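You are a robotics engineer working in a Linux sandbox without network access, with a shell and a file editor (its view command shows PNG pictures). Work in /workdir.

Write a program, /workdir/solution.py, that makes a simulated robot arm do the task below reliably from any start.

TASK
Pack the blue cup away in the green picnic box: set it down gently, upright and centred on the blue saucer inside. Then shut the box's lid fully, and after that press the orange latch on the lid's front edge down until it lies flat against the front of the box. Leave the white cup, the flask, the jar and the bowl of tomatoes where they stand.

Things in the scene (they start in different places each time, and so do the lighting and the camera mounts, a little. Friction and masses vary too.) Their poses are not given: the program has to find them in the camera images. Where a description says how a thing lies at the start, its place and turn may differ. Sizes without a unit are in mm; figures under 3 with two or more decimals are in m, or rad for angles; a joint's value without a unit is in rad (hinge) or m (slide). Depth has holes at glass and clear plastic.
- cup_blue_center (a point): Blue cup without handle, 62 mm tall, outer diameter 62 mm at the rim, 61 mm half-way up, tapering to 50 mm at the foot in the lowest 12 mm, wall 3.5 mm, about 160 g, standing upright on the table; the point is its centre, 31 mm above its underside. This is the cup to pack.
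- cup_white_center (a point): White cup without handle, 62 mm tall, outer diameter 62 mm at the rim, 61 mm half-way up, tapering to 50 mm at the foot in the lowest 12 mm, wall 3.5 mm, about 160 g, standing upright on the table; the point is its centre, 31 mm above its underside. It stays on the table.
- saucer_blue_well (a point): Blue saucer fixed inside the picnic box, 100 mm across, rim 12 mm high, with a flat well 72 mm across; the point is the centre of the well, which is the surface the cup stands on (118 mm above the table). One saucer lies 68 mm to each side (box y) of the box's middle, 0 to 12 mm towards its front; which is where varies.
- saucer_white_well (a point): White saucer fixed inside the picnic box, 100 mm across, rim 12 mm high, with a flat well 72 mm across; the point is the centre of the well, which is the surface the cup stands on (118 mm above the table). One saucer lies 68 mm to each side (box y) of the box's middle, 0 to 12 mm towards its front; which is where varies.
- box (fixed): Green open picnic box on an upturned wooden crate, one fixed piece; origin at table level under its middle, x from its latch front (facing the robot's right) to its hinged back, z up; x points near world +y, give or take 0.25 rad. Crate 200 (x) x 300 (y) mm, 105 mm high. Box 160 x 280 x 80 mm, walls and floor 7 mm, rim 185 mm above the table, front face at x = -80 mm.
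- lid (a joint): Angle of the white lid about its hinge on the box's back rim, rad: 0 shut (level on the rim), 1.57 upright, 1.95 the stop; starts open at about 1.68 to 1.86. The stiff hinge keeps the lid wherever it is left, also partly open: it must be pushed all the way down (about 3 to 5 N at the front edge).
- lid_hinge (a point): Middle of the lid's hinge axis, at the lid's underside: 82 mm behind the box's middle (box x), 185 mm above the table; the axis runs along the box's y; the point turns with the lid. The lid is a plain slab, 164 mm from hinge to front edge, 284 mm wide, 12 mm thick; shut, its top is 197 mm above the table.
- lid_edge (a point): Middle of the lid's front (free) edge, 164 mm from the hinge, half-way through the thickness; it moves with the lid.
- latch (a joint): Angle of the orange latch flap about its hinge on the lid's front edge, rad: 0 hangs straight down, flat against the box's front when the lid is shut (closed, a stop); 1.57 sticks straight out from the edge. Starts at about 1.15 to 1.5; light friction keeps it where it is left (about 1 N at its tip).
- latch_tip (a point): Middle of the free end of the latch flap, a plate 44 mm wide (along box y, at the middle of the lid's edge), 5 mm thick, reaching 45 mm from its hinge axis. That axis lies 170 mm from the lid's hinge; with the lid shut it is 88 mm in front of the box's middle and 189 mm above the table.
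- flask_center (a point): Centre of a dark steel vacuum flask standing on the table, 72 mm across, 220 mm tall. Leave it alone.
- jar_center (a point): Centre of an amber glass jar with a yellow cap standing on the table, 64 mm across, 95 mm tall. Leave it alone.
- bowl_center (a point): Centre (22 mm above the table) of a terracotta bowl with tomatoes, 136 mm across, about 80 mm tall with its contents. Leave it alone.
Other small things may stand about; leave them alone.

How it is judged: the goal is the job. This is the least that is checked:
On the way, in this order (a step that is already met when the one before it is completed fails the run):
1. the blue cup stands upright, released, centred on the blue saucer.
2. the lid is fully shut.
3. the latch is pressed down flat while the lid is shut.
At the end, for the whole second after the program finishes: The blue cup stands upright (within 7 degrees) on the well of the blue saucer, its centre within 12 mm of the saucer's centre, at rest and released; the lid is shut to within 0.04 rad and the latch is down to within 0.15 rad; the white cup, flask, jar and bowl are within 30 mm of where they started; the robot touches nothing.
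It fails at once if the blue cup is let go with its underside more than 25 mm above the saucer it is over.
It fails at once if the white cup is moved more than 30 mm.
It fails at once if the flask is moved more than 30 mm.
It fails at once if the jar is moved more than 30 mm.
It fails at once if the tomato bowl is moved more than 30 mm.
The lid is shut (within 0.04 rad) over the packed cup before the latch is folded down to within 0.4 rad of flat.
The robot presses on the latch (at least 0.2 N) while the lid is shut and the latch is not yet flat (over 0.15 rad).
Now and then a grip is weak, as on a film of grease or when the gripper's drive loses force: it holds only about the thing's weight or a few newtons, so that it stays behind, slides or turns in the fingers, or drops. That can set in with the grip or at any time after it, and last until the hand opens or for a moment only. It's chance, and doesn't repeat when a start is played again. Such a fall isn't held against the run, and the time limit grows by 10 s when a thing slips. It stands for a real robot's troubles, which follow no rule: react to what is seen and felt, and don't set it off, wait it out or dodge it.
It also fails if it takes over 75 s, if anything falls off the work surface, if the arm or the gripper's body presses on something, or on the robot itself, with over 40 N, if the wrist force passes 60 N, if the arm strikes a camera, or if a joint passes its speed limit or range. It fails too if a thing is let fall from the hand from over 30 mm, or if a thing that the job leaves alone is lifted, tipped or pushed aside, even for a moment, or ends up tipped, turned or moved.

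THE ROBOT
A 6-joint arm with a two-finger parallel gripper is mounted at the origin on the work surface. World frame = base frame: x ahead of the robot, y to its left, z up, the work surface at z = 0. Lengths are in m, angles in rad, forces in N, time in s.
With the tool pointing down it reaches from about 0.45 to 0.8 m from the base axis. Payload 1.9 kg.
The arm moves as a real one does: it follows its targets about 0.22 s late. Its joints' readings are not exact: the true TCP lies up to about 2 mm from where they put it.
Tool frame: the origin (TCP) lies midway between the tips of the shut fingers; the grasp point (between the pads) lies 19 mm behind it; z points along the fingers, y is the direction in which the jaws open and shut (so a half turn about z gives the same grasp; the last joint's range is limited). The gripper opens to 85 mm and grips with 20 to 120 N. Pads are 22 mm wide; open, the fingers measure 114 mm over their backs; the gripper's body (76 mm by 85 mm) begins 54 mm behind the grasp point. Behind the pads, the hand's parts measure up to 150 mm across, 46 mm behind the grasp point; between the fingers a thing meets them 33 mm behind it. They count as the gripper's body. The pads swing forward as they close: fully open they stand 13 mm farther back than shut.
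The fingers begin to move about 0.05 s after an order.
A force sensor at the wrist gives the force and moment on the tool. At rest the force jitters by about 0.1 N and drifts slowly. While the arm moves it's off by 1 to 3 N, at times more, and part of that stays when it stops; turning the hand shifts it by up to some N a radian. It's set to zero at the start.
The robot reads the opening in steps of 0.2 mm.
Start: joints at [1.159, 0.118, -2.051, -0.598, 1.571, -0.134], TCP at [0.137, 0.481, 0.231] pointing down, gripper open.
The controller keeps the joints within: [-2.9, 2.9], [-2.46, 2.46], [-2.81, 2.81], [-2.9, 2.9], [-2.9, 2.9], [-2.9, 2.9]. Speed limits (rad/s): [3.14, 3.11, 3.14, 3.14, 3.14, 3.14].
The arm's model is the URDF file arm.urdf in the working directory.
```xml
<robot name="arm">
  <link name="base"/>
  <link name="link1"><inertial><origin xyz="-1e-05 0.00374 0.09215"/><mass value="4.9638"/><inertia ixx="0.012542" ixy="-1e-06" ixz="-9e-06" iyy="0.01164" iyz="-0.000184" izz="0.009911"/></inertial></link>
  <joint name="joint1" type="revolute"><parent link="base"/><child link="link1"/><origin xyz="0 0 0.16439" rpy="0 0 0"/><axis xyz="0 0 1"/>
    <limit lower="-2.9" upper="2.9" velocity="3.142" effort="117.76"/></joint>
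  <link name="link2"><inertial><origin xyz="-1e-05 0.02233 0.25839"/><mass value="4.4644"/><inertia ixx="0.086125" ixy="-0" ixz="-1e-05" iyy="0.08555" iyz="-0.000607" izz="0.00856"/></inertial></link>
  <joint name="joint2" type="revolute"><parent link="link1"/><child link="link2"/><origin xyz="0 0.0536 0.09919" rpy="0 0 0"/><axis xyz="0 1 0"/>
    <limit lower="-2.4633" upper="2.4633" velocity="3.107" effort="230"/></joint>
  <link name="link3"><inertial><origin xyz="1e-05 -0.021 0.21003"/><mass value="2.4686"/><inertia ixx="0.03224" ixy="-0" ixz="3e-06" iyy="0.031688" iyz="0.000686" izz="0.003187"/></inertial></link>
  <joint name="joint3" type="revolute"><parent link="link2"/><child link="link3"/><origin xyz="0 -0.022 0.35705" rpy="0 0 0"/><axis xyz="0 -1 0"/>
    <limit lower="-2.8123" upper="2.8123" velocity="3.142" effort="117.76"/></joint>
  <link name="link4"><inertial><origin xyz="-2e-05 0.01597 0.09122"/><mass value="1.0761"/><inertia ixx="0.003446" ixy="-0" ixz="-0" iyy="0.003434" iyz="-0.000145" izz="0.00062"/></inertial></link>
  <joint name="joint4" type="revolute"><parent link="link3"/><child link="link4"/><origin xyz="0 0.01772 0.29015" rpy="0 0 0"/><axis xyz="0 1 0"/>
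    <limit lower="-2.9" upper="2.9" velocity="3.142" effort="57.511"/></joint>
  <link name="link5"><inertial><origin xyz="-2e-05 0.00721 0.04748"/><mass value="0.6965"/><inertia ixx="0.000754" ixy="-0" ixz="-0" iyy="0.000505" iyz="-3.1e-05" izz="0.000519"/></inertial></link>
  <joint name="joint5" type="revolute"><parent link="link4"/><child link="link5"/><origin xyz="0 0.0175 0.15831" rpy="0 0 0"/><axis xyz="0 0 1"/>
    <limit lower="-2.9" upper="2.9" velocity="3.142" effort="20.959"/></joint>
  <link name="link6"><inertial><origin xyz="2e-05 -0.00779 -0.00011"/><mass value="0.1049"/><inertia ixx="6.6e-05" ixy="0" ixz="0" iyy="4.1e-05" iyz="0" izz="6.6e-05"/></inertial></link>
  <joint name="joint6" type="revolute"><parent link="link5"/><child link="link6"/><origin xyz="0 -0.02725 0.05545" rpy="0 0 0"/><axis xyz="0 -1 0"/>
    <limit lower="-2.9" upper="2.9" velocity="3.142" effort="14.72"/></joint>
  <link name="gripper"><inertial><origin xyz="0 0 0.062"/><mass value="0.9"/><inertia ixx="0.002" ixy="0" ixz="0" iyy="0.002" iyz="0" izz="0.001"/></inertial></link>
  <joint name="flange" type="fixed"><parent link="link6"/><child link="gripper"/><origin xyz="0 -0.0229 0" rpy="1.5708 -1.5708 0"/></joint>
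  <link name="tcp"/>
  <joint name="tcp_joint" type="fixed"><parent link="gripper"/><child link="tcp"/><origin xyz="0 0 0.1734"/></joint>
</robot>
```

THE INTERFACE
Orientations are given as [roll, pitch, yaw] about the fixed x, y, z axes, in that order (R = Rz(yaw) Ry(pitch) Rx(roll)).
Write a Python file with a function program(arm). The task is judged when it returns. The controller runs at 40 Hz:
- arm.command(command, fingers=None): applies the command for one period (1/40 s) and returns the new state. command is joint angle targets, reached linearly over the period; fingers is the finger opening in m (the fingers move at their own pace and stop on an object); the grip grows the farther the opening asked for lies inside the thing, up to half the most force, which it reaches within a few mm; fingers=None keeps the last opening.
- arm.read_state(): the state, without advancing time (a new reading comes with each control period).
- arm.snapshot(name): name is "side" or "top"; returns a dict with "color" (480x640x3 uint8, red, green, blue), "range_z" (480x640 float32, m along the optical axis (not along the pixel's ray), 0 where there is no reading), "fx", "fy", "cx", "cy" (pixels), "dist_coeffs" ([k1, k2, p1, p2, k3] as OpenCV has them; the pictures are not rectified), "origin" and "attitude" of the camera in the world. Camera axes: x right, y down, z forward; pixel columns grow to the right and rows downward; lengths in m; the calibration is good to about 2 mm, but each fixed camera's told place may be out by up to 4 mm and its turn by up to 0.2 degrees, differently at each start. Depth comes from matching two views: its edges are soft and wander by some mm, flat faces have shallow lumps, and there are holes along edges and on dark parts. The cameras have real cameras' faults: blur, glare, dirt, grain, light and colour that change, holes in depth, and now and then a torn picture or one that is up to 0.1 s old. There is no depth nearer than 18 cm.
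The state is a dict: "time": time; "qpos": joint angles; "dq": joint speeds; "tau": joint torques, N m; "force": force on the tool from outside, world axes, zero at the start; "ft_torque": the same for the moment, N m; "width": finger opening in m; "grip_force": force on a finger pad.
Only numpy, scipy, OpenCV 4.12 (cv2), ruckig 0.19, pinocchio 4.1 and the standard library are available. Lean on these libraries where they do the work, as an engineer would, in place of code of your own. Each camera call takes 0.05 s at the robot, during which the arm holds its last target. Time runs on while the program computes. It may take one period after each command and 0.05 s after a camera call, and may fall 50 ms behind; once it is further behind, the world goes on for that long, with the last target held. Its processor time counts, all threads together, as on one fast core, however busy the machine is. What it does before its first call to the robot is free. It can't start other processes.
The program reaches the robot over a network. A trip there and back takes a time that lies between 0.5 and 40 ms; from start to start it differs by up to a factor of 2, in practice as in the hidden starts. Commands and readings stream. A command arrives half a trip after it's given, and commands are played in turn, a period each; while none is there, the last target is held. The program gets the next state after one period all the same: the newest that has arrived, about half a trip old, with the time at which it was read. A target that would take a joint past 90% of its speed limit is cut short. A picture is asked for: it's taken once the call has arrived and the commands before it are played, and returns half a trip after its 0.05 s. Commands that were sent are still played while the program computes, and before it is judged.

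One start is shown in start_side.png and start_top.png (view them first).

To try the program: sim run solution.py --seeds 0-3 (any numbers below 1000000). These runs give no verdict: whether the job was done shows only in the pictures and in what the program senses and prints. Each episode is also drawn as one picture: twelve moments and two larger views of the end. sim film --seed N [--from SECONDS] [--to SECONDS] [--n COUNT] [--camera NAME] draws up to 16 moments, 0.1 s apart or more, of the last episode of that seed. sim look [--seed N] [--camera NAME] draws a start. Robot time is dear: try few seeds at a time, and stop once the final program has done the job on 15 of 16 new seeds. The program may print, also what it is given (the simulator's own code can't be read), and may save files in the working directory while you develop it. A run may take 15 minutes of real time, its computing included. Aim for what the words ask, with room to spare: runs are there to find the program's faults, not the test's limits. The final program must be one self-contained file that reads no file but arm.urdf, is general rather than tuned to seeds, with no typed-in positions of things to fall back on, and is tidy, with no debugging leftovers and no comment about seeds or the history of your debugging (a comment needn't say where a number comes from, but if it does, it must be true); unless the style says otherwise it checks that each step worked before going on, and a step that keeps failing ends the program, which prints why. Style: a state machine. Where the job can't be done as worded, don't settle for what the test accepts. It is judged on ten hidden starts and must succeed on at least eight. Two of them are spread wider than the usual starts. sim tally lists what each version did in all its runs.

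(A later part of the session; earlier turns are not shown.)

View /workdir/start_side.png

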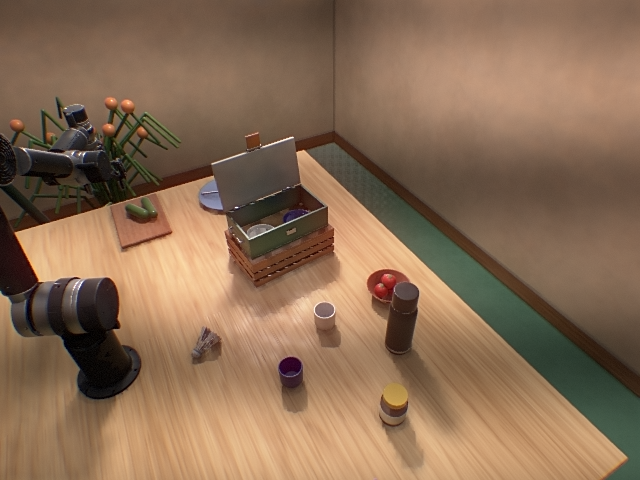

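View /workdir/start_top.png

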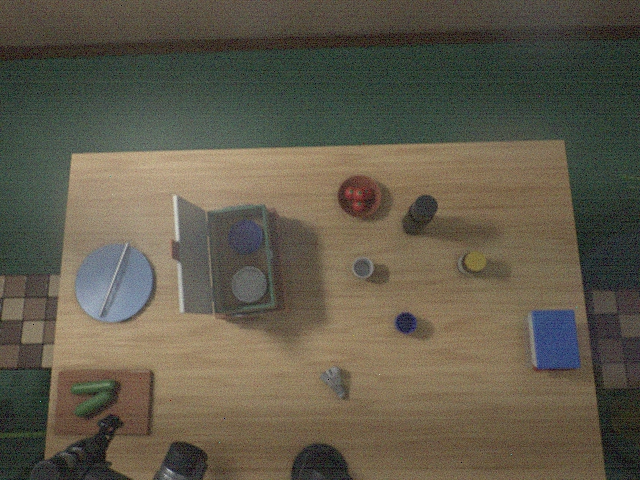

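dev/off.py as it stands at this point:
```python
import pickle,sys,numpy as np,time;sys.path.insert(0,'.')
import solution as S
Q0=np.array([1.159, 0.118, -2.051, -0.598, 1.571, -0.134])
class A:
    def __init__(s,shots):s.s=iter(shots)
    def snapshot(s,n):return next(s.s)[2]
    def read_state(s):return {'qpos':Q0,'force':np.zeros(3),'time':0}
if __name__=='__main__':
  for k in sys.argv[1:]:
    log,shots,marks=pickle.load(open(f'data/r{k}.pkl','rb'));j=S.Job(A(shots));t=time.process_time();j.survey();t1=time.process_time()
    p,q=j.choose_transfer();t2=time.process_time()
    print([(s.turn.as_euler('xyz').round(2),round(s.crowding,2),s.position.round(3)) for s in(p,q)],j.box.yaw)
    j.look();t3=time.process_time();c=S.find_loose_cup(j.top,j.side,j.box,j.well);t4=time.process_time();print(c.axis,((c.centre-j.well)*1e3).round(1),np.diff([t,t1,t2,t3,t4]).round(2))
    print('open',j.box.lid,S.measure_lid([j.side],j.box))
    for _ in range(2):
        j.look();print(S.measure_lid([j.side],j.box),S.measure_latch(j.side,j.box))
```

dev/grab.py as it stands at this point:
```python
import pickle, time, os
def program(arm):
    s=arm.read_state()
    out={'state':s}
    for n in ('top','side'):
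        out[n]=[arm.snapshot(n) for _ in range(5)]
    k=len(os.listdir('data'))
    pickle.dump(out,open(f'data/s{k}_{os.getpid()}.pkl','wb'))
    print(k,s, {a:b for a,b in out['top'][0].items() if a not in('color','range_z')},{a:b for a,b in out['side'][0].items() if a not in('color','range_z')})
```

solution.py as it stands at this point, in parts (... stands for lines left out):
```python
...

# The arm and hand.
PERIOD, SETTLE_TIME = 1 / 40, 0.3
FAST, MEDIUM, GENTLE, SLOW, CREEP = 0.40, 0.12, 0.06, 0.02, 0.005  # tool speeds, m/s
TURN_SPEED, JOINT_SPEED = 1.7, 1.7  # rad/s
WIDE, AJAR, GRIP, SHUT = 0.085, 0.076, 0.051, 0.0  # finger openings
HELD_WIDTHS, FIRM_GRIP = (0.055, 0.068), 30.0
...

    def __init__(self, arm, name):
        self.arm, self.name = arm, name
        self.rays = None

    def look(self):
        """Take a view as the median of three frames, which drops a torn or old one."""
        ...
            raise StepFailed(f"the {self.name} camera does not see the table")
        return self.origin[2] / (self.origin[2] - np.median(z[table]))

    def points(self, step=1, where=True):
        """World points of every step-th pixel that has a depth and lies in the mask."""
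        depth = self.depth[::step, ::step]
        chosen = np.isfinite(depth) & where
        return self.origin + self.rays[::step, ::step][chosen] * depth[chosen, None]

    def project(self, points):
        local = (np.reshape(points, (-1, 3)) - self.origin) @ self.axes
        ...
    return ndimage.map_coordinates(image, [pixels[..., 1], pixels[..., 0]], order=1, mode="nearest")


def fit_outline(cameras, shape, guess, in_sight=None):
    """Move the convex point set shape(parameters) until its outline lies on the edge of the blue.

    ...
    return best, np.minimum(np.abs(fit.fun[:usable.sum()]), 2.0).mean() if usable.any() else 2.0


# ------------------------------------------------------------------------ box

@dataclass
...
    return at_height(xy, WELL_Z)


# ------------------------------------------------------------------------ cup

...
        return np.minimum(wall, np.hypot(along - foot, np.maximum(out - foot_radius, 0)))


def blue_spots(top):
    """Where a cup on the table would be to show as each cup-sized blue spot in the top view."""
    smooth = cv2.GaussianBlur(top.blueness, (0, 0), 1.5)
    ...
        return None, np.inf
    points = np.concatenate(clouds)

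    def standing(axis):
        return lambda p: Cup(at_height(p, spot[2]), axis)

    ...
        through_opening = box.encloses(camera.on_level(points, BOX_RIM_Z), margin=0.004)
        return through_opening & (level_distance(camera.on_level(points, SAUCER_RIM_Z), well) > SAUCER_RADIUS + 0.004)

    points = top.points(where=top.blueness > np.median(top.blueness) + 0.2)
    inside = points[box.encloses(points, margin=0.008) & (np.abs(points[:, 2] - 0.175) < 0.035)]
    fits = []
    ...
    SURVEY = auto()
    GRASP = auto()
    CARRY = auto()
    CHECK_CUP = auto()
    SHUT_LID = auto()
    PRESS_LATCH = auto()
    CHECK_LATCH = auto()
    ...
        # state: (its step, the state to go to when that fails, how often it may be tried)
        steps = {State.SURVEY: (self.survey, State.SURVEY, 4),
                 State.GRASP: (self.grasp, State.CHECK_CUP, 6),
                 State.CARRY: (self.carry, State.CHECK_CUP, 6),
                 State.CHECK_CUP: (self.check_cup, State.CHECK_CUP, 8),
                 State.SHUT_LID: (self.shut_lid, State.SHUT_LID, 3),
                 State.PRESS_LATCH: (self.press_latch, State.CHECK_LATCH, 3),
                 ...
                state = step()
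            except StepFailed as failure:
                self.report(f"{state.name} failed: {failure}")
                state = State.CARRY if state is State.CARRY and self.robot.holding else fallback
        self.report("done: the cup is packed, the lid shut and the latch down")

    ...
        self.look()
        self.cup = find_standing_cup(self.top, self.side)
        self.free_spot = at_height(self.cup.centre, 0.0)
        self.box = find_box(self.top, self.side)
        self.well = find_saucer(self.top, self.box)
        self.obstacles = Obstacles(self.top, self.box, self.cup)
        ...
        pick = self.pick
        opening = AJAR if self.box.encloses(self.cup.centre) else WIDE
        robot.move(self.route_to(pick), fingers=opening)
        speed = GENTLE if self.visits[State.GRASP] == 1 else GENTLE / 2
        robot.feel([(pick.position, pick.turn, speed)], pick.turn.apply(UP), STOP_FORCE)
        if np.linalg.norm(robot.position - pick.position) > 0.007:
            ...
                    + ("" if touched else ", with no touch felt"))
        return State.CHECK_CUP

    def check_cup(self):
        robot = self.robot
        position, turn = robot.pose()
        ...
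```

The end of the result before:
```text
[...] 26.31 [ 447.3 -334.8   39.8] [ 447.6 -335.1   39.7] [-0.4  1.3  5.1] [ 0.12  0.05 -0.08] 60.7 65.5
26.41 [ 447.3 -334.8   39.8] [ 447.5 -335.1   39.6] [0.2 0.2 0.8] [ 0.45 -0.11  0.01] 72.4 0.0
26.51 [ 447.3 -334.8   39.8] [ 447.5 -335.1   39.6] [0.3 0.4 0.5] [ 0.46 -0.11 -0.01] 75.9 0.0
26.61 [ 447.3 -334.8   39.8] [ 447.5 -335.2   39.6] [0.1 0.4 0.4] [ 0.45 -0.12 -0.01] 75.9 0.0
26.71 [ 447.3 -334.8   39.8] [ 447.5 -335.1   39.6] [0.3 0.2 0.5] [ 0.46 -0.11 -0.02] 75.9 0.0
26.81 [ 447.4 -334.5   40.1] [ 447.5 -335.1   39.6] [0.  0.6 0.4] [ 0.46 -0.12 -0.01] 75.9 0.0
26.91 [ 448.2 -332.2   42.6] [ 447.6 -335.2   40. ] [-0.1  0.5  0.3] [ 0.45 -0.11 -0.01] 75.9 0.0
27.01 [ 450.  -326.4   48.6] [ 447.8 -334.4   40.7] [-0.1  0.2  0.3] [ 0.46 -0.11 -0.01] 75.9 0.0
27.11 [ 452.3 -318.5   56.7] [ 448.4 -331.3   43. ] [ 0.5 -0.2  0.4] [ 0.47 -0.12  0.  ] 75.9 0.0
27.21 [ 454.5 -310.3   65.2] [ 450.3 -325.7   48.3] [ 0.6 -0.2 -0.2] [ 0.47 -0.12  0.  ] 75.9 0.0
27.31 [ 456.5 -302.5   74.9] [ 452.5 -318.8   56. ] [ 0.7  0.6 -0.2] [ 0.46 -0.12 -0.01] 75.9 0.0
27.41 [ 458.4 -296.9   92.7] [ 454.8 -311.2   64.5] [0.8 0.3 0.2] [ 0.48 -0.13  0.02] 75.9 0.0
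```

```bash
cd /workdir; cat > dev/dbg.py <<'E'
import sys;sys.path.insert(0,'dev')
from off import *
import cv2
rows=[]
of=S.fit_cup
def fc(*a):
    r=of(*a);print('   fit',a[2].round(3),r[0] and (r[0].centre.round(3),r[0].axis.round(2)),round(r[1],2));return r
S.fit_cup=fc
for k in sys.argv[1:]:
    log,shots,marks=pickle.load(open(f'data/r{k}.pkl','rb'));j=S.Job(A(shots));j.survey();d0=[j.top.depth.copy(),j.side.depth.copy()]
    print(k,'median',np.median(j.top.blueness),np.median(j.side.blueness),'cup',[S.sample(c.blueness,c.project(j.cup.centre)) for c in(j.top,j.side)]);j.look()
    try:c=S.find_loose_cup(j.top,j.side,j.box,j.well)
    except S.StepFailed as e:print(e)
    row=[]
    for cam,d,sh in zip((j.top,j.side),d0,(shots[6],shots[9])):
        m=cam.project(j.well+[0,0,.04])[0].astype(int);sl=np.s_[m[1]-35:m[1]+35,m[0]-35:m[0]+35]
        cm=lambda x:cv2.applyColorMap(np.clip(np.nan_to_num(x)*255,0,255).astype(np.uint8),cv2.COLORMAP_TURBO)
        row+=[sh[2]['color'][sl][...,::-1],cm((cam.blueness[sl]+.4)),cm((d-cam.depth)[sl]/.08+.15)]
    rows.append(cv2.resize(np.hstack(row),None,fx=4,fy=4,interpolation=cv2.INTER_CUBIC))
cv2.imwrite('dev/a.png',np.vstack(rows))
E
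python3 dev/dbg.py 35463 38323 35729 37056 34826 35653 38458 34492; python3 dev/dbg.py 37858 35568;python3 dev/dbg.py 35463 38323 35653 38458 34492 >/dev/null
```

View /workdir/dev/a.png

```text
  0.0 s  cup at [ 0.546 -0.082], saucer at [0.57  0.233]
35463 median -0.046202973 -0.15824628 cup [array([0.10976895], dtype=float32), array([0.07977059], dtype=float32)]
   fit [0.596 0.245 0.031] None inf
   fit [ 0.793 -0.357  0.031] None inf
   fit [0.472 0.427 0.031] None inf
   fit [ 0.431 -0.338  0.031] (array([ 0.451, -0.31 ,  0.031]), array([0.74, 0.68, 0.  ])) 2.33
  0.0 s  cup at [ 0.472 -0.217], saucer at [0.586 0.04 ]
38323 median -0.12611577 -0.14780484 cup [array([0.28521094], dtype=float32), array([0.1646971], dtype=float32)]
   fit [0.591 0.053 0.149] (array([0.585, 0.052, 0.149]), array([0., 0., 1.])) 1.65
  0.0 s  cup at [ 0.455 -0.222], saucer at [0.554 0.182]
35729 median -0.14428069 -0.16602074 cup [array([0.2693215], dtype=float32), array([0.4300611], dtype=float32)]
   fit [0.559 0.189 0.149] (array([0.555, 0.184, 0.149]), array([0., 0., 1.])) 1.73
  0.0 s  cup at [ 0.499 -0.38 ], saucer at [0.485 0.167]
37056 median -0.13221419 -0.23532362 cup [array([0.29375878], dtype=float32), array([0.36077872], dtype=float32)]
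   fit [0.492 0.177 0.149] (array([0.488, 0.169, 0.149]), array([0., 0., 1.])) 1.69
  0.0 s  cup at [ 0.434 -0.379], saucer at [0.684 0.061]
34826 median -0.13731447 -0.27947888 cup [array([0.25846386], dtype=float32), array([0.25755256], dtype=float32)]
   fit [0.69  0.056 0.149] (array([0.684, 0.062, 0.149]), array([0., 0., 1.])) 1.79
  0.0 s  cup at [ 0.387 -0.393], saucer at [0.47  0.252]
35653 median -0.06676562 -0.16418971 cup [array([0.29238072], dtype=float32), array([0.41436878], dtype=float32)]
   fit [0.472 0.256 0.149] (array([0.472, 0.254, 0.149]), array([0., 0., 1.])) 1.52
  0.0 s  cup at [ 0.558 -0.373], saucer at [0.559 0.047]
38458 median -0.12980883 -0.17993984 cup [array([0.3050916], dtype=float32), array([0.58094066], dtype=float32)]
   fit [0.567 0.054 0.149] (array([0.561, 0.049, 0.149]), array([0., 0., 1.])) 1.57
  0.0 s  cup at [ 0.524 -0.207], saucer at [0.608 0.264]
34492 median -0.13421212 -0.16620061 cup [array([0.28583765], dtype=float32), array([0.24520607], dtype=float32)]
   fit [0.613 0.264 0.149] (array([0.609, 0.265, 0.149]), array([0., 0., 1.])) 1.8
  0.0 s  cup at [ 0.485 -0.242], saucer at [0.655 0.153]
37858 median -0.15907605 -0.1537444 cup [array([0.2567133], dtype=float32), array([0.27861196], dtype=float32)]
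   fit [0.673 0.165 0.031] None inf
   fit [ 0.449 -0.325  0.031] (array([ 0.45 , -0.323,  0.031]), array([-0.35, -0.94,  0.  ])) 1.13
   fit [ 0.781 -0.386  0.031] None inf
   fit [ 0.617 -0.259  0.031] (array([ 0.611, -0.252,  0.031]), array([0., 0., 1.])) 1.9
   fit [0.527 0.15  0.031] None inf
  0.0 s  cup at [ 0.533 -0.276], saucer at [0.653 0.221]
35568 median -0.085457206 -0.13575694 cup [array([0.23401898], dtype=float32), array([0.19431345], dtype=float32)]
   fit [0.683 0.221 0.031] None inf
   fit [ 0.61  -0.068  0.031] (array([ 0.61 , -0.068,  0.031]), array([-0.58, -0.81,  0.  ])) 1.52
   fit [0.674 0.239 0.031] None inf
   fit [0.623 0.577 0.031] None inf
   fit [ 0.763 -0.371  0.031] None inf
   fit [0.741 0.442 0.031] None inf
   fit [0.645 0.378 0.031] None inf
   fit [0.536 0.415 0.031] None inf
   fit [0.53  0.215 0.031] None inf
   fit [ 0.406 -0.37   0.031] None inf
   fit [0.214 0.813 0.031] None inf
   fit [0.166 0.855 0.031] None inf
```

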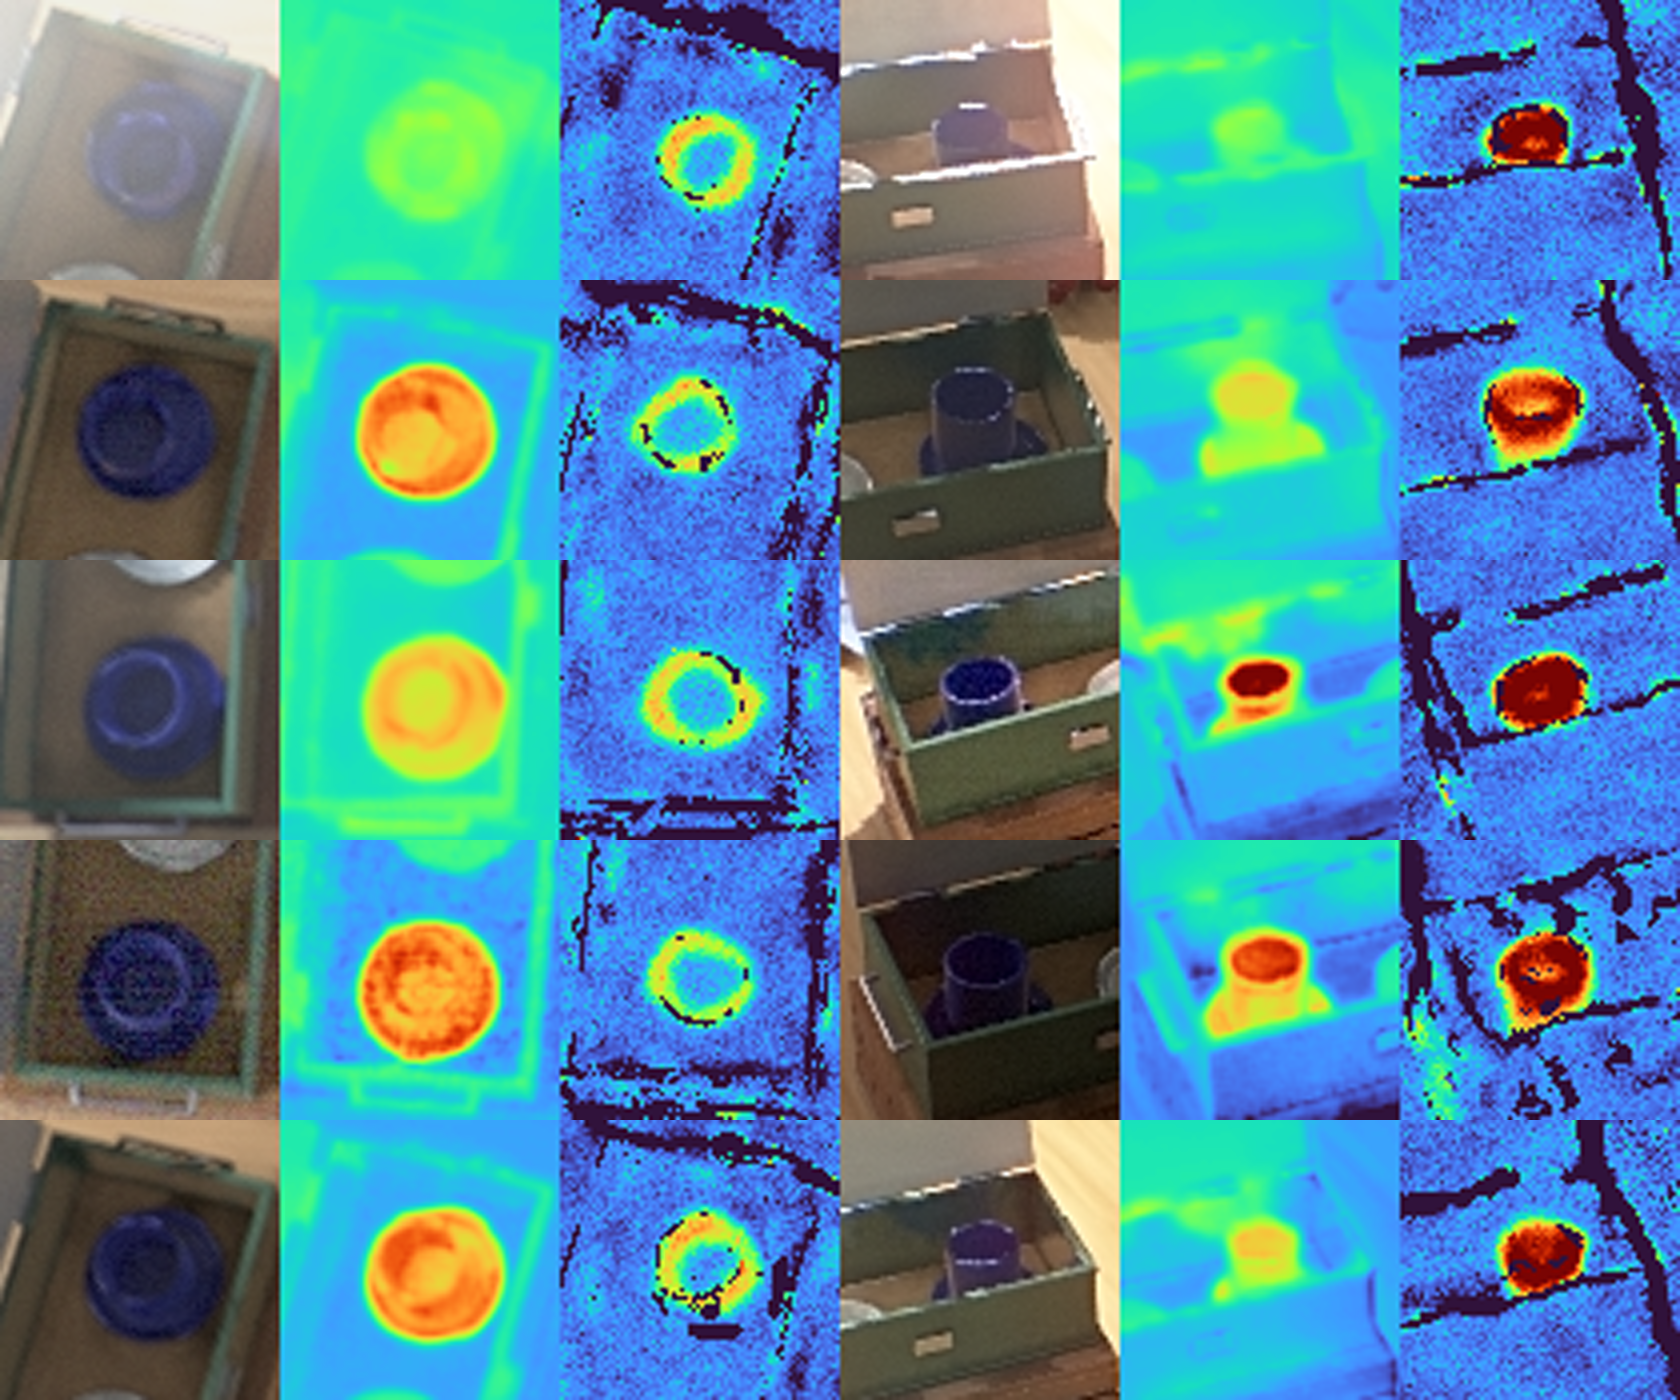

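```bash
cd /workdir; python3 - <<'E'
exec(open('dev/ed.py').read())
rep("        self.rays = None\n","        self.rays = self.background = None\n")
rep('''    def points(self, step=1, where=True):
        """World points of every step-th pixel that has a depth and lies in the mask."""
        depth = self.depth[::step, ::step]
        chosen = np.isfinite(depth) & where
        return self.origin + self.rays[::step, ::step][chosen] * depth[chosen, None]
''','''    def point_image(self, step=1):
        """The world point at every step-th pixel, NaN where there is no depth."""
        return self.origin + self.rays[::step, ::step] * self.depth[::step, ::step, None]

    def points(self, step=1):
        points = self.point_image(step)
        return points[np.isfinite(points[..., 2])]

    def keep_background(self, cup):
        """Keep this view's depth as the empty scene, with bare table in place of the cup."""
        on_cup = level_distance(self.point_image(), cup.centre) < CUP_RADIUS + 0.02
        self.background = np.where(on_cup, -self.origin[2] / self.rays[..., 2], self.depth)

    def newcomers(self):
        """The point image, and the mask of what stands in front of the background, below the arm."""
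        points = self.point_image()
        return points, (self.background - self.depth > 0.015) & (points[..., 2] < 0.25)
''')
rep('''def fit_outline(''','''def peaks(image, least, count):
    """Pixels (row, column) of the highest local maxima that lie at least a cup's width apart."""
    found = np.argwhere((image == cv2.dilate(image, np.ones((21, 21), np.uint8))) & (image > least))
    return found[np.argsort(-image[tuple(found.T)])[:count]]


def fit_outline(''')
between("def blue_spots","    def standing(axis)",'''def in_work_area(points):
    reach = np.hypot(points[..., 0], points[..., 1])
    return (points[..., 0] > 0.2) & (reach > 0.28) & (reach < 0.9)


def cup_blueness(cameras, cup):
    pixels = disc(cup.centre[:2], CUP_RADIUS / 2, cup.centre[2] + CUP_RADIUS / 2)
    return sum(np.median(sample(camera.blueness, camera.project(pixels))) for camera in cameras)


def find_standing_cup(top, side):
    """Find the bluest cup-shaped thing on the table, and shift the cameras' told places to agree on it."""
    def standing(xy):
        return Cup(at_height(xy, CUP_RADIUS), UP)

    spots = top.on_level(top.origin + top.rays, CUP_RADIUS)
    blobs = cv2.GaussianBlur(top.blueness, (0, 0), 6) - cv2.GaussianBlur(top.blueness, (0, 0), 12)
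    candidates = []
    for pixel in peaks(blobs * in_work_area(spots), least=0.005, count=8):
        xy, seen = spots[tuple(pixel)][:2], {}
        for camera in (top, side):
            fitted, miss = fit_outline([camera], lambda xy: standing(xy).surface(), xy)
            if miss < 0.6:
                xy = seen[camera] = fitted
        if seen:
            candidates.append((cup_blueness((top, side), standing(xy)), seen))
    blueness, seen = max(candidates, key=lambda candidate: candidate[0], default=(0.0, None))
    if blueness < 0.06:
        raise StepFailed("no blue cup is seen on the table")
    xy = np.average(list(seen.values()), axis=0, weights=[3 if camera is top else 2 for camera in seen])
    for camera, own in seen.items():
        camera.origin[:2] += xy - own
    return standing(xy)


def fit_cup(cameras, points, spot, in_sight):
    """The pose, standing or lying, of a cup near the spot that shows as these points, and how badly it fits."""
''')
between("    points = top.points(where","# ----------------------------------------------------------------------"[:20],'''    images, masks = zip(top.newcomers(), side.newcomers())
    density = cv2.GaussianBlur((masks[0] & in_work_area(images[0])).astype(np.float32), (0, 0), 8)
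    from_top = images[0][masks[0]]
    fits = []
    for row, column in peaks(density, least=0.15, count=3):
        window = np.s_[max(row - 12, 0):row + 13, max(column - 12, 0):column + 13]
        middle = images[0][window][masks[0][window]].mean(axis=0)
        in_box = box.encloses(middle)
        spot = at_height(middle, CUP_RADIUS + (WELL_Z if in_box else 0.0))
        clouds = []
        for camera, image, mask in zip((top, side), images, masks):
            near = image[mask][np.linalg.norm(image[mask] - spot, axis=1) < 0.06]
            clouds.append(near[box.distances(near, camera.origin) > 0.008] if len(near) else near)
        if len(clouds[0]) > 50:
            fits.append(fit_cup((top, side), np.concatenate(clouds), spot, in_sight if in_box else None))
    cups = [cup for cup, misfit in fits if misfit < 3.2]
    if not cups:
        raise StepFailed("the blue cup is nowhere to be seen")
    return max(cups, key=lambda cup: cup_blueness((top, side), cup))


''')
rep("    from_top = images[0][masks[0]]\n","")
rep('''        self.box = find_box(''','''        self.top.keep_background(self.cup)
        self.side.keep_background(self.cup)
        self.box = find_box(''')
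rep("    CHECK_CUP = auto()\n","    PUT_BACK = auto()\n    CHECK_CUP = auto()\n")
rep("(self.carry, State.CHECK_CUP, 6),\n","(self.carry, State.PUT_BACK, 6),\n                 State.PUT_BACK: (self.put_back, State.PUT_BACK, 4),\n")
rep("state = State.CARRY if state is State.CARRY and self.robot.holding else fallback","state = fallback")
rep('''    def check_cup(self):''','''    def put_back(self):
        """After a failed carry, take the cup back to where it came from, if it is still in the hand."""
        if not self.robot.holding:
            return State.CHECK_CUP
        self.place = self.pick
        return State.CARRY

    def check_cup(self):''')
rep("0.40, 0.12, 0.06, 0.02, 0.005","0.45, 0.12, 0.06, 0.025, 0.005")
rep("= 1.7, 1.7","= 1.9, 1.9")
rep("else GENTLE / 2","else 0.04")
save()
E
cat > dev/grab.py <<'E'
import pickle
def program(arm):
    shots=[(0,n,arm.snapshot(n)) for n in('top',)*3+('side',)*3]
    k=f"{abs(shots[0][2]['origin'][0]*1e6):.0f}";print(k)
    pickle.dump(([],shots,[]),open(f'data/g{k}.pkl','wb'))
E
sim run dev/grab.py --seeds 100-123 | grep -E "^ +[0-9]+$" | tr -d ' ' | tr '\n' ' '
python3 dev/dbg.py 35463 38323 35729 37056 34826 35653 38458 34492 37858 35568
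```

```bash
cd /workdir; cat > dev/sv.py <<'E'
import sys,glob;sys.path.insert(0,'dev')
from off import *
import cv2,io,contextlib
of=S.fit_outline;ms=[]
def fo(*a):
    r=of(*a);ms.append(round(float(r[1]),2));return r
S.fit_outline=fo
ob=S.cup_blueness;bs=[]
def cb(*a):
    r=ob(*a);bs.append((round(float(r),2),ms[-2:]));return r
S.cup_blueness=cb
tiles=[]
for f in sorted(glob.glob('data/g*.pkl'))+sorted(glob.glob('data/r*.pkl')):
    log,shots,marks=pickle.load(open(f,'rb'));j=S.Job(A(shots));ms.clear();bs.clear();t=time.process_time()
    try:
        with contextlib.redirect_stdout(io.StringIO()):j.survey()
        p,q=j.choose_transfer();b=j.box
        print(f[5:-4],'cup',j.cup.centre[:2].round(2),'box',np.round([b.x,b.y,b.yaw,b.lid],2),'sc',(b.to_local(j.well)[:2]*1e3).round(),ms[-1],'shift',((j.top.origin-shots[0][2]['origin'])[:2]*1e3).round(),'cr',round(p.crowding,1),round(q.crowding,1),'tilt',p.turn.as_euler('xyz')[1].round(1),'dyaw',round(q.yaw-p.yaw,1),'t',round(time.process_time()-t,2),sorted(bs)[::-1])
    except S.StepFailed as e:print(f,'FAIL',e,ms,bs)
    im=shots[0][2]['color'][...,::-1].copy()
    if j.well is not None:
        for P in(j.cup.centre,j.well):cv2.circle(im,tuple(j.top.project(P)[0].astype(int)),3,(0,0,255),-1)
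    tiles.append(im[140:400,150:510])
tiles=tiles[:25]
cv2.imwrite('dev/a.png',np.vstack([np.hstack(tiles[i:i+5]) for i in range(0,25,5)]))
E
OMP_NUM_THREADS=1 python3 dev/sv.py
```

View /workdir/dev/a.png

```text
373604 362644 355736 367828 380738 351675 354432 350684 373400 361812 362350 384791 352363 357042 385127 349787 385266 372159 361957 383213 369442 360754 351564 363405   0.0 s  cup at [ 0.546 -0.082], saucer at [0.57  0.233]
35463 median -0.046202973 -0.15824628 cup [array([0.10976895], dtype=float32), array([0.07977059], dtype=float32)]
   fit [0.561 0.231 0.149] (array([0.558, 0.231, 0.149]), array([0., 0., 1.])) 1.71
  0.0 s  cup at [ 0.472 -0.217], saucer at [0.586 0.04 ]
38323 median -0.12611577 -0.14780484 cup [array([0.28529432], dtype=float32), array([0.16455261], dtype=float32)]
   fit [0.59  0.052 0.149] (array([0.585, 0.051, 0.149]), array([0., 0., 1.])) 1.62
  0.0 s  cup at [ 0.455 -0.222], saucer at [0.554 0.182]
35729 median -0.14428069 -0.16602074 cup [array([0.2693215], dtype=float32), array([0.4300611], dtype=float32)]
   fit [0.558 0.193 0.149] (array([0.555, 0.184, 0.149]), array([0., 0., 1.])) 1.72
  0.0 s  cup at [ 0.499 -0.38 ], saucer at [0.485 0.167]
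37056 median -0.13221419 -0.23532362 cup [array([0.29392916], dtype=float32), array([0.36095843], dtype=float32)]
   fit [0.492 0.18  0.149] (array([0.488, 0.169, 0.149]), array([0., 0., 1.])) 1.78
  0.0 s  cup at [ 0.434 -0.379], saucer at [0.684 0.061]
34826 median -0.13731447 -0.27947888 cup [array([0.25846386], dtype=float32), array([0.25755256], dtype=float32)]
   fit [0.692 0.059 0.149] (array([0.684, 0.062, 0.149]), array([0., 0., 1.])) 1.86
  0.0 s  cup at [ 0.387 -0.393], saucer at [0.47  0.252]
35653 median -0.06676562 -0.16418971 cup [array([0.29242116], dtype=float32), array([0.41430223], dtype=float32)]
   fit [0.473 0.268 0.149] (array([0.472, 0.254, 0.149]), array([0., 0., 1.])) 1.66
  0.0 s  cup at [ 0.558 -0.373], saucer at [0.559 0.047]
38458 median -0.12980883 -0.17993984 cup [array([0.3050916], dtype=float32), array([0.58094066], dtype=float32)]
   fit [0.569 0.058 0.149] (array([0.561, 0.049, 0.149]), array([0., 0., 1.])) 1.59
  0.0 s  cup at [ 0.524 -0.207], saucer at [0.608 0.264]
34492 median -0.13421212 -0.16620061 cup [array([0.28583765], dtype=float32), array([0.24520607], dtype=float32)]
   fit [0.617 0.263 0.149] (array([0.609, 0.266, 0.149]), array([0., 0., 1.])) 1.87
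  0.0 s  cup at [ 0.485 -0.242], saucer at [0.655 0.153]
37858 median -0.15907605 -0.1537444 cup [array([0.2567133], dtype=float32), array([0.27861196], dtype=float32)]
   fit [ 0.448 -0.323  0.031] (array([ 0.45 , -0.323,  0.031]), array([-0.35, -0.94,  0.  ])) 1.26
  0.0 s  cup at [ 0.533 -0.276], saucer at [0.653 0.221]
35568 median -0.085457206 -0.13575694 cup [array([0.23401898], dtype=float32), array([0.19431345], dtype=float32)]
   fit [ 0.608 -0.066  0.031] (array([ 0.61 , -0.068,  0.031]), array([-0.59, -0.8 ,  0.  ])) 1.59
```

```text
g349787 cup [ 0.4  -0.33] box [0.47 0.18 1.72 1.71] sc [-14.  69.] 0.28 shift [-1. -2.] cr 0.0 0.4 tilt 0.0 dyaw -0.0 t 0.37 [(0.56, [0.21, 0.11]), (-0.08, [0.43, 0.55]), (-0.23, [0.54, 1.1])]
g350684 cup [ 0.61 -0.29] box [0.58 0.08 1.68 1.71] sc [  2. -67.] 0.12 shift [-2.  3.] cr 0.0 0.0 tilt 0.0 dyaw -0.0 t 0.36 [(0.88, [0.18, 0.19]), (-0.07, [0.27, 0.69])]
g351564 cup [ 0.63 -0.25] box [0.49 0.12 1.42 1.83] sc [-4. 68.] 0.12 shift [ 3. -1.] cr 0.0 0.1 tilt 0.0 dyaw -0.0 t 0.38 [(0.9, [0.21, 0.15]), (-0.04, [0.26, 0.91]), (-0.2, [0.48, 0.94])]
g351675 cup [ 0.5  -0.39] box [0.56 0.12 1.56 1.73] sc [ -8. -67.] 0.09 shift [-3. -5.] cr 0.0 0.1 tilt 0.0 dyaw -0.0 t 0.37 [(0.37, [0.17, 0.38]), (-0.08, [0.3, 0.47])]
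g352363 cup [ 0.53 -0.35] box [0.48 0.3  1.33 1.8 ] sc [-10. -68.] 0.15 shift [-0. -3.] cr 0.0 0.2 tilt 0.0 dyaw 0.0 t 0.35 [(0.76, [0.22, 0.18]), (-0.04, [0.5, 0.69]), (-0.08, [0.3, 0.67]), (-0.24, [0.5, 1.19])]
g354432 cup [ 0.43 -0.23] box [0.48 0.21 1.55 1.74] sc [-10. -68.] 0.12 shift [ 0. -1.] cr 0.0 0.1 tilt 0.0 dyaw 0.0 t 0.36 [(0.45, [0.17, 0.15]), (0.19, [0.38, 1.02]), (0.17, [0.29, 0.77]), (-0.03, [0.32, 0.68])]
g355736 cup [ 0.55 -0.13] box [0.62 0.13 1.47 1.78] sc [-3. 69.] 0.12 shift [-2. -3.] cr 0.0 0.0 tilt 0.0 dyaw -0.0 t 0.35 [(0.45, [0.22, 0.17]), (0.16, [0.7, 0.36]), (-0.03, [0.09, 0.56]), (-0.16, [0.49, 0.73])]
g357042 cup [ 0.57 -0.21] box [0.49 0.2  1.62 1.82] sc [-6. 70.] 0.1 shift [-3. -1.] cr 0.0 0.1 tilt 0.0 dyaw 0.0 t 0.35 [(0.77, [0.25, 0.11]), (-0.04, [0.46, 0.63])]
g360754 cup [ 0.41 -0.33] box [0.62 0.14 1.61 1.79] sc [-7. 68.] 0.12 shift [2. 2.] cr 0.0 0.1 tilt 0.0 dyaw -0.0 t 0.35 [(0.72, [0.13, 0.2]), (0.19, [0.97, 0.59]), (-0.07, [0.44, 0.67])]
g361812 cup [ 0.64 -0.19] box [0.62 0.14 1.49 1.73] sc [-6. 69.] 0.14 shift [-0.  4.] cr 0.0 0.1 tilt 0.0 dyaw -0.0 t 0.35 [(0.52, [0.29, 0.16]), (-0.07, [0.22, 0.48])]
g361957 cup [ 0.54 -0.13] box [0.55 0.09 1.43 1.73] sc [-6. 71.] 0.1 shift [ 2. -1.] cr 0.0 0.1 tilt 0.0 dyaw -0.0 t 0.36 [(0.44, [0.28, 0.2]), (-0.05, [0.1, 0.49]), (-0.21, [0.57, 1.12])]
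g362350 cup [ 0.56 -0.1 ] box [0.47 0.16 1.57 1.74] sc [ -5. -67.] 0.09 shift [ 5. -0.] cr 0.0 0.0 tilt 0.0 dyaw -0.0 t 0.35 [(0.82, [0.28, 0.11]), (-0.04, [0.21, 0.43]), (-0.2, [0.57, 1.28])]
g362644 cup [ 0.55 -0.26] box [0.55 0.05 1.62 1.73] sc [-7. 70.] 0.11 shift [-1. -1.] cr 0.0 0.2 tilt 0.0 dyaw 0.0 t 0.36 [(0.6, [0.19, 0.17]), (0.0, [0.22, 0.43]), (-0.15, [0.5, 0.9])]
g363405 cup [0.68 0.07] box [0.61 0.04 1.42 1.86] sc [ -4. -66.] 0.13 shift [0. 0.] cr 7.0 0.1 tilt -0.2 dyaw -0.5 t 0.34 [(0.26, [0.63, 0.59]), (0.1, [0.24, 0.16])]
g367828 cup [ 0.5  -0.35] box [0.53 0.26 1.75 1.78] sc [ -6. -67.] 0.14 shift [-2. -1.] cr 0.0 0.1 tilt 0.0 dyaw -0.0 t 0.36 [(0.32, [0.21, 0.27]), (0.07, [0.59, 0.96]), (-0.13, [0.26, 0.51]), (-0.18, [0.59, 0.96]), (-0.26, [0.58, 0.53])]
g369442 cup [ 0.54 -0.27] box [0.59 0.14 1.65 1.7 ] sc [ -7. -68.] 0.12 shift [-3.  1.] cr 0.0 0.2 tilt 0.0 dyaw -0.0 t 0.36 [(0.43, [0.19, 0.1]), (0.17, [0.7, 0.57]), (-0.03, [0.3, 0.44])]
g372159 cup [ 0.54 -0.39] box [0.45 0.25 1.5  1.75] sc [ -8. -68.] 0.15 shift [ 2. -2.] cr 0.0 0.2 tilt 0.0 dyaw -0.0 t 0.36 [(0.98, [0.16, 0.21]), (0.12, [0.56, 0.59]), (-0.01, [0.3, 0.58]), (-0.17, [0.57, 1.11])]
g373400 cup [ 0.53 -0.18] box [0.57 0.16 1.49 1.83] sc [-10.  71.] 0.12 shift [1. 3.] cr 0.0 0.3 tilt 0.0 dyaw -0.0 t 0.36 [(0.84, [0.24, 0.12]), (0.02, [0.52, 0.78]), (-0.06, [0.2, 0.41]), (-0.22, [0.55, 0.92])]
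g373604 cup [ 0.44 -0.29] box [0.45 0.27 1.34 1.79] sc [-1. 68.] 0.11 shift [-1.  1.] cr 0.0 0.1 tilt 0.0 dyaw -0.0 t 0.37 [(0.71, [0.14, 0.19]), (0.07, [0.7, 0.42]), (-0.07, [0.22, 0.54]), (-0.22, [0.49, 1.05])]
g380738 cup [ 0.53 -0.38] box [0.49 0.15 1.39 1.83] sc [-10. -66.] 0.09 shift [-1. -1.] cr 0.0 0.1 tilt 0.0 dyaw -0.0 t 0.37 [(0.8, [0.18, 0.36]), (0.13, [0.8, 0.47]), (-0.04, [0.29, 0.44])]
g383213 cup [ 0.49 -0.3 ] box [0.58 0.11 1.39 1.69] sc [-13. -65.] 0.09 shift [ 0. -0.] cr 0.0 0.2 tilt 0.0 dyaw 0.0 t 0.37 [(0.61, [0.13, 0.2]), (0.06, [0.9, 0.58]), (-0.06, [0.24, 0.67]), (-0.22, [0.43, 0.86])]
g384791 cup [ 0.6  -0.22] box [0.44 0.2  1.65 1.85] sc [-3. 66.] 0.14 shift [2. 3.] cr 0.0 0.0 tilt 0.0 dyaw 0.0 t 0.38 [(0.76, [0.21, 0.15]), (-0.01, [0.44, 1.0]), (-0.09, [0.19, 0.54]), (-0.24, [0.52, 1.17])]
g385127 cup [ 0.7  -0.05] box [0.58 0.11 1.67 1.86] sc [-5. 71.] 0.14 shift [1. 3.] cr 0.1 0.1 tilt 0.0 dyaw -0.3 t 0.37 [(0.35, [0.36, 0.21]), (0.22, [0.58, 1.11]), (-0.07, [0.21, 0.55])]
data/g385266.pkl FAIL no blue cup is seen on the table [1.08, 1.42, 0.83, 1.39, 1.09, 1.38, 0.9, 1.08, 0.22, 0.21, 0.61, 0.78, 0.28, 0.58, 0.82, 0.94] [(0.01, [0.22, 0.21]), (-0.05, [0.28, 0.58])]
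r34492 cup [ 0.52 -0.21] box [0.54 0.28 1.44 1.76] sc [ -3. -67.] 0.15 shift [-1.  1.] cr 0.0 0.0 tilt 0.0 dyaw -0.0 t 0.37 [(0.53, [0.16, 0.15]), (0.13, [0.48, 0.52]), (-0.06, [0.16, 0.5])]
r34826 cup [ 0.43 -0.38] box [0.62 0.09 1.36 1.76] sc [-13. -67.] 0.09 shift [ 0. -1.] cr 0.0 0.3 tilt 0.0 dyaw -0.0 t 0.36 [(0.71, [0.17, 0.21]), (-0.13, [0.47, 0.98]), (-0.32, [0.58, 1.09])]
r35463 cup [ 0.55 -0.08] box [0.51 0.26 1.34 1.76] sc [-10. -68.] 0.12 shift [2. 1.] cr 0.0 0.2 tilt 0.0 dyaw 0.0 t 0.36 [(0.19, [0.28, 0.24]), (0.02, [0.39, 0.47]), (-0.07, [0.23, 0.46]), (-0.22, [0.56, 0.88])]
r35568 cup [ 0.53 -0.28] box [0.59 0.21 1.71 1.74] sc [ -2. -68.] 0.16 shift [-4.  1.] cr 0.0 0.0 tilt 0.0 dyaw -0.0 t 0.36 [(0.45, [0.26, 0.12]), (-0.04, [0.26, 0.41]), (-0.18, [0.55, 0.73])]
r35653 cup [ 0.39 -0.39] box [0.54 0.26 1.47 1.8 ] sc [-13.  68.] 0.19 shift [ 0. -1.] cr 0.0 0.3 tilt 0.0 dyaw -0.0 t 0.38 [(0.85, [0.21, 0.31]), (0.02, [0.45, 0.71]), (-0.12, [0.58, 0.56])]
r35729 cup [ 0.46 -0.22] box [0.62 0.17 1.37 1.71] sc [-6. 70.] 0.13 shift [-1.  1.] cr 0.0 0.1 tilt 0.0 dyaw -0.0 t 0.37 [(0.88, [0.17, 0.12]), (0.11, [0.54, 0.35]), (-0.03, [0.57, 0.57]), (-0.18, [0.55, 0.93])]
r37056 cup [ 0.5  -0.38] box [0.56 0.18 1.61 1.75] sc [-11.  71.] 0.12 shift [-1.  0.] cr 0.0 0.3 tilt 0.0 dyaw -0.0 t 0.38 [(0.9, [0.19, 0.19]), (0.0, [0.76, 0.48]), (-0.12, [0.3, 0.57]), (-0.29, [0.54, 0.93])]
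r37858 cup [ 0.48 -0.24] box [0.59 0.15 1.72 1.79] sc [ -8. -67.] 0.13 shift [-1. -2.] cr 0.0 0.2 tilt 0.0 dyaw -0.0 t 0.37 [(0.57, [0.13, 0.11]), (0.2, [0.36, 0.68]), (-0.04, [0.18, 0.59]), (-0.18, [0.58, 1.15])]
r38323 cup [ 0.47 -0.22] box [0.52 0.05 1.4  1.7 ] sc [ -3. -67.] 0.12 shift [-1.  3.] cr 0.0 0.0 tilt 0.0 dyaw 0.0 t 0.38 [(0.45, [0.24, 0.23]), (0.17, [0.25, 1.01]), (-0.04, [0.41, 0.51]), (-0.2, [0.58, 1.1])]
r38458 cup [ 0.56 -0.37] box [0.63 0.04 1.51 1.8 ] sc [-0. 71.] 0.11 shift [1. 2.] cr 0.0 0.1 tilt 0.0 dyaw -0.0 t 0.36 [(0.93, [0.19, 0.22]), (0.23, [0.56, 0.75]), (-0.05, [0.18, 0.43])]
```

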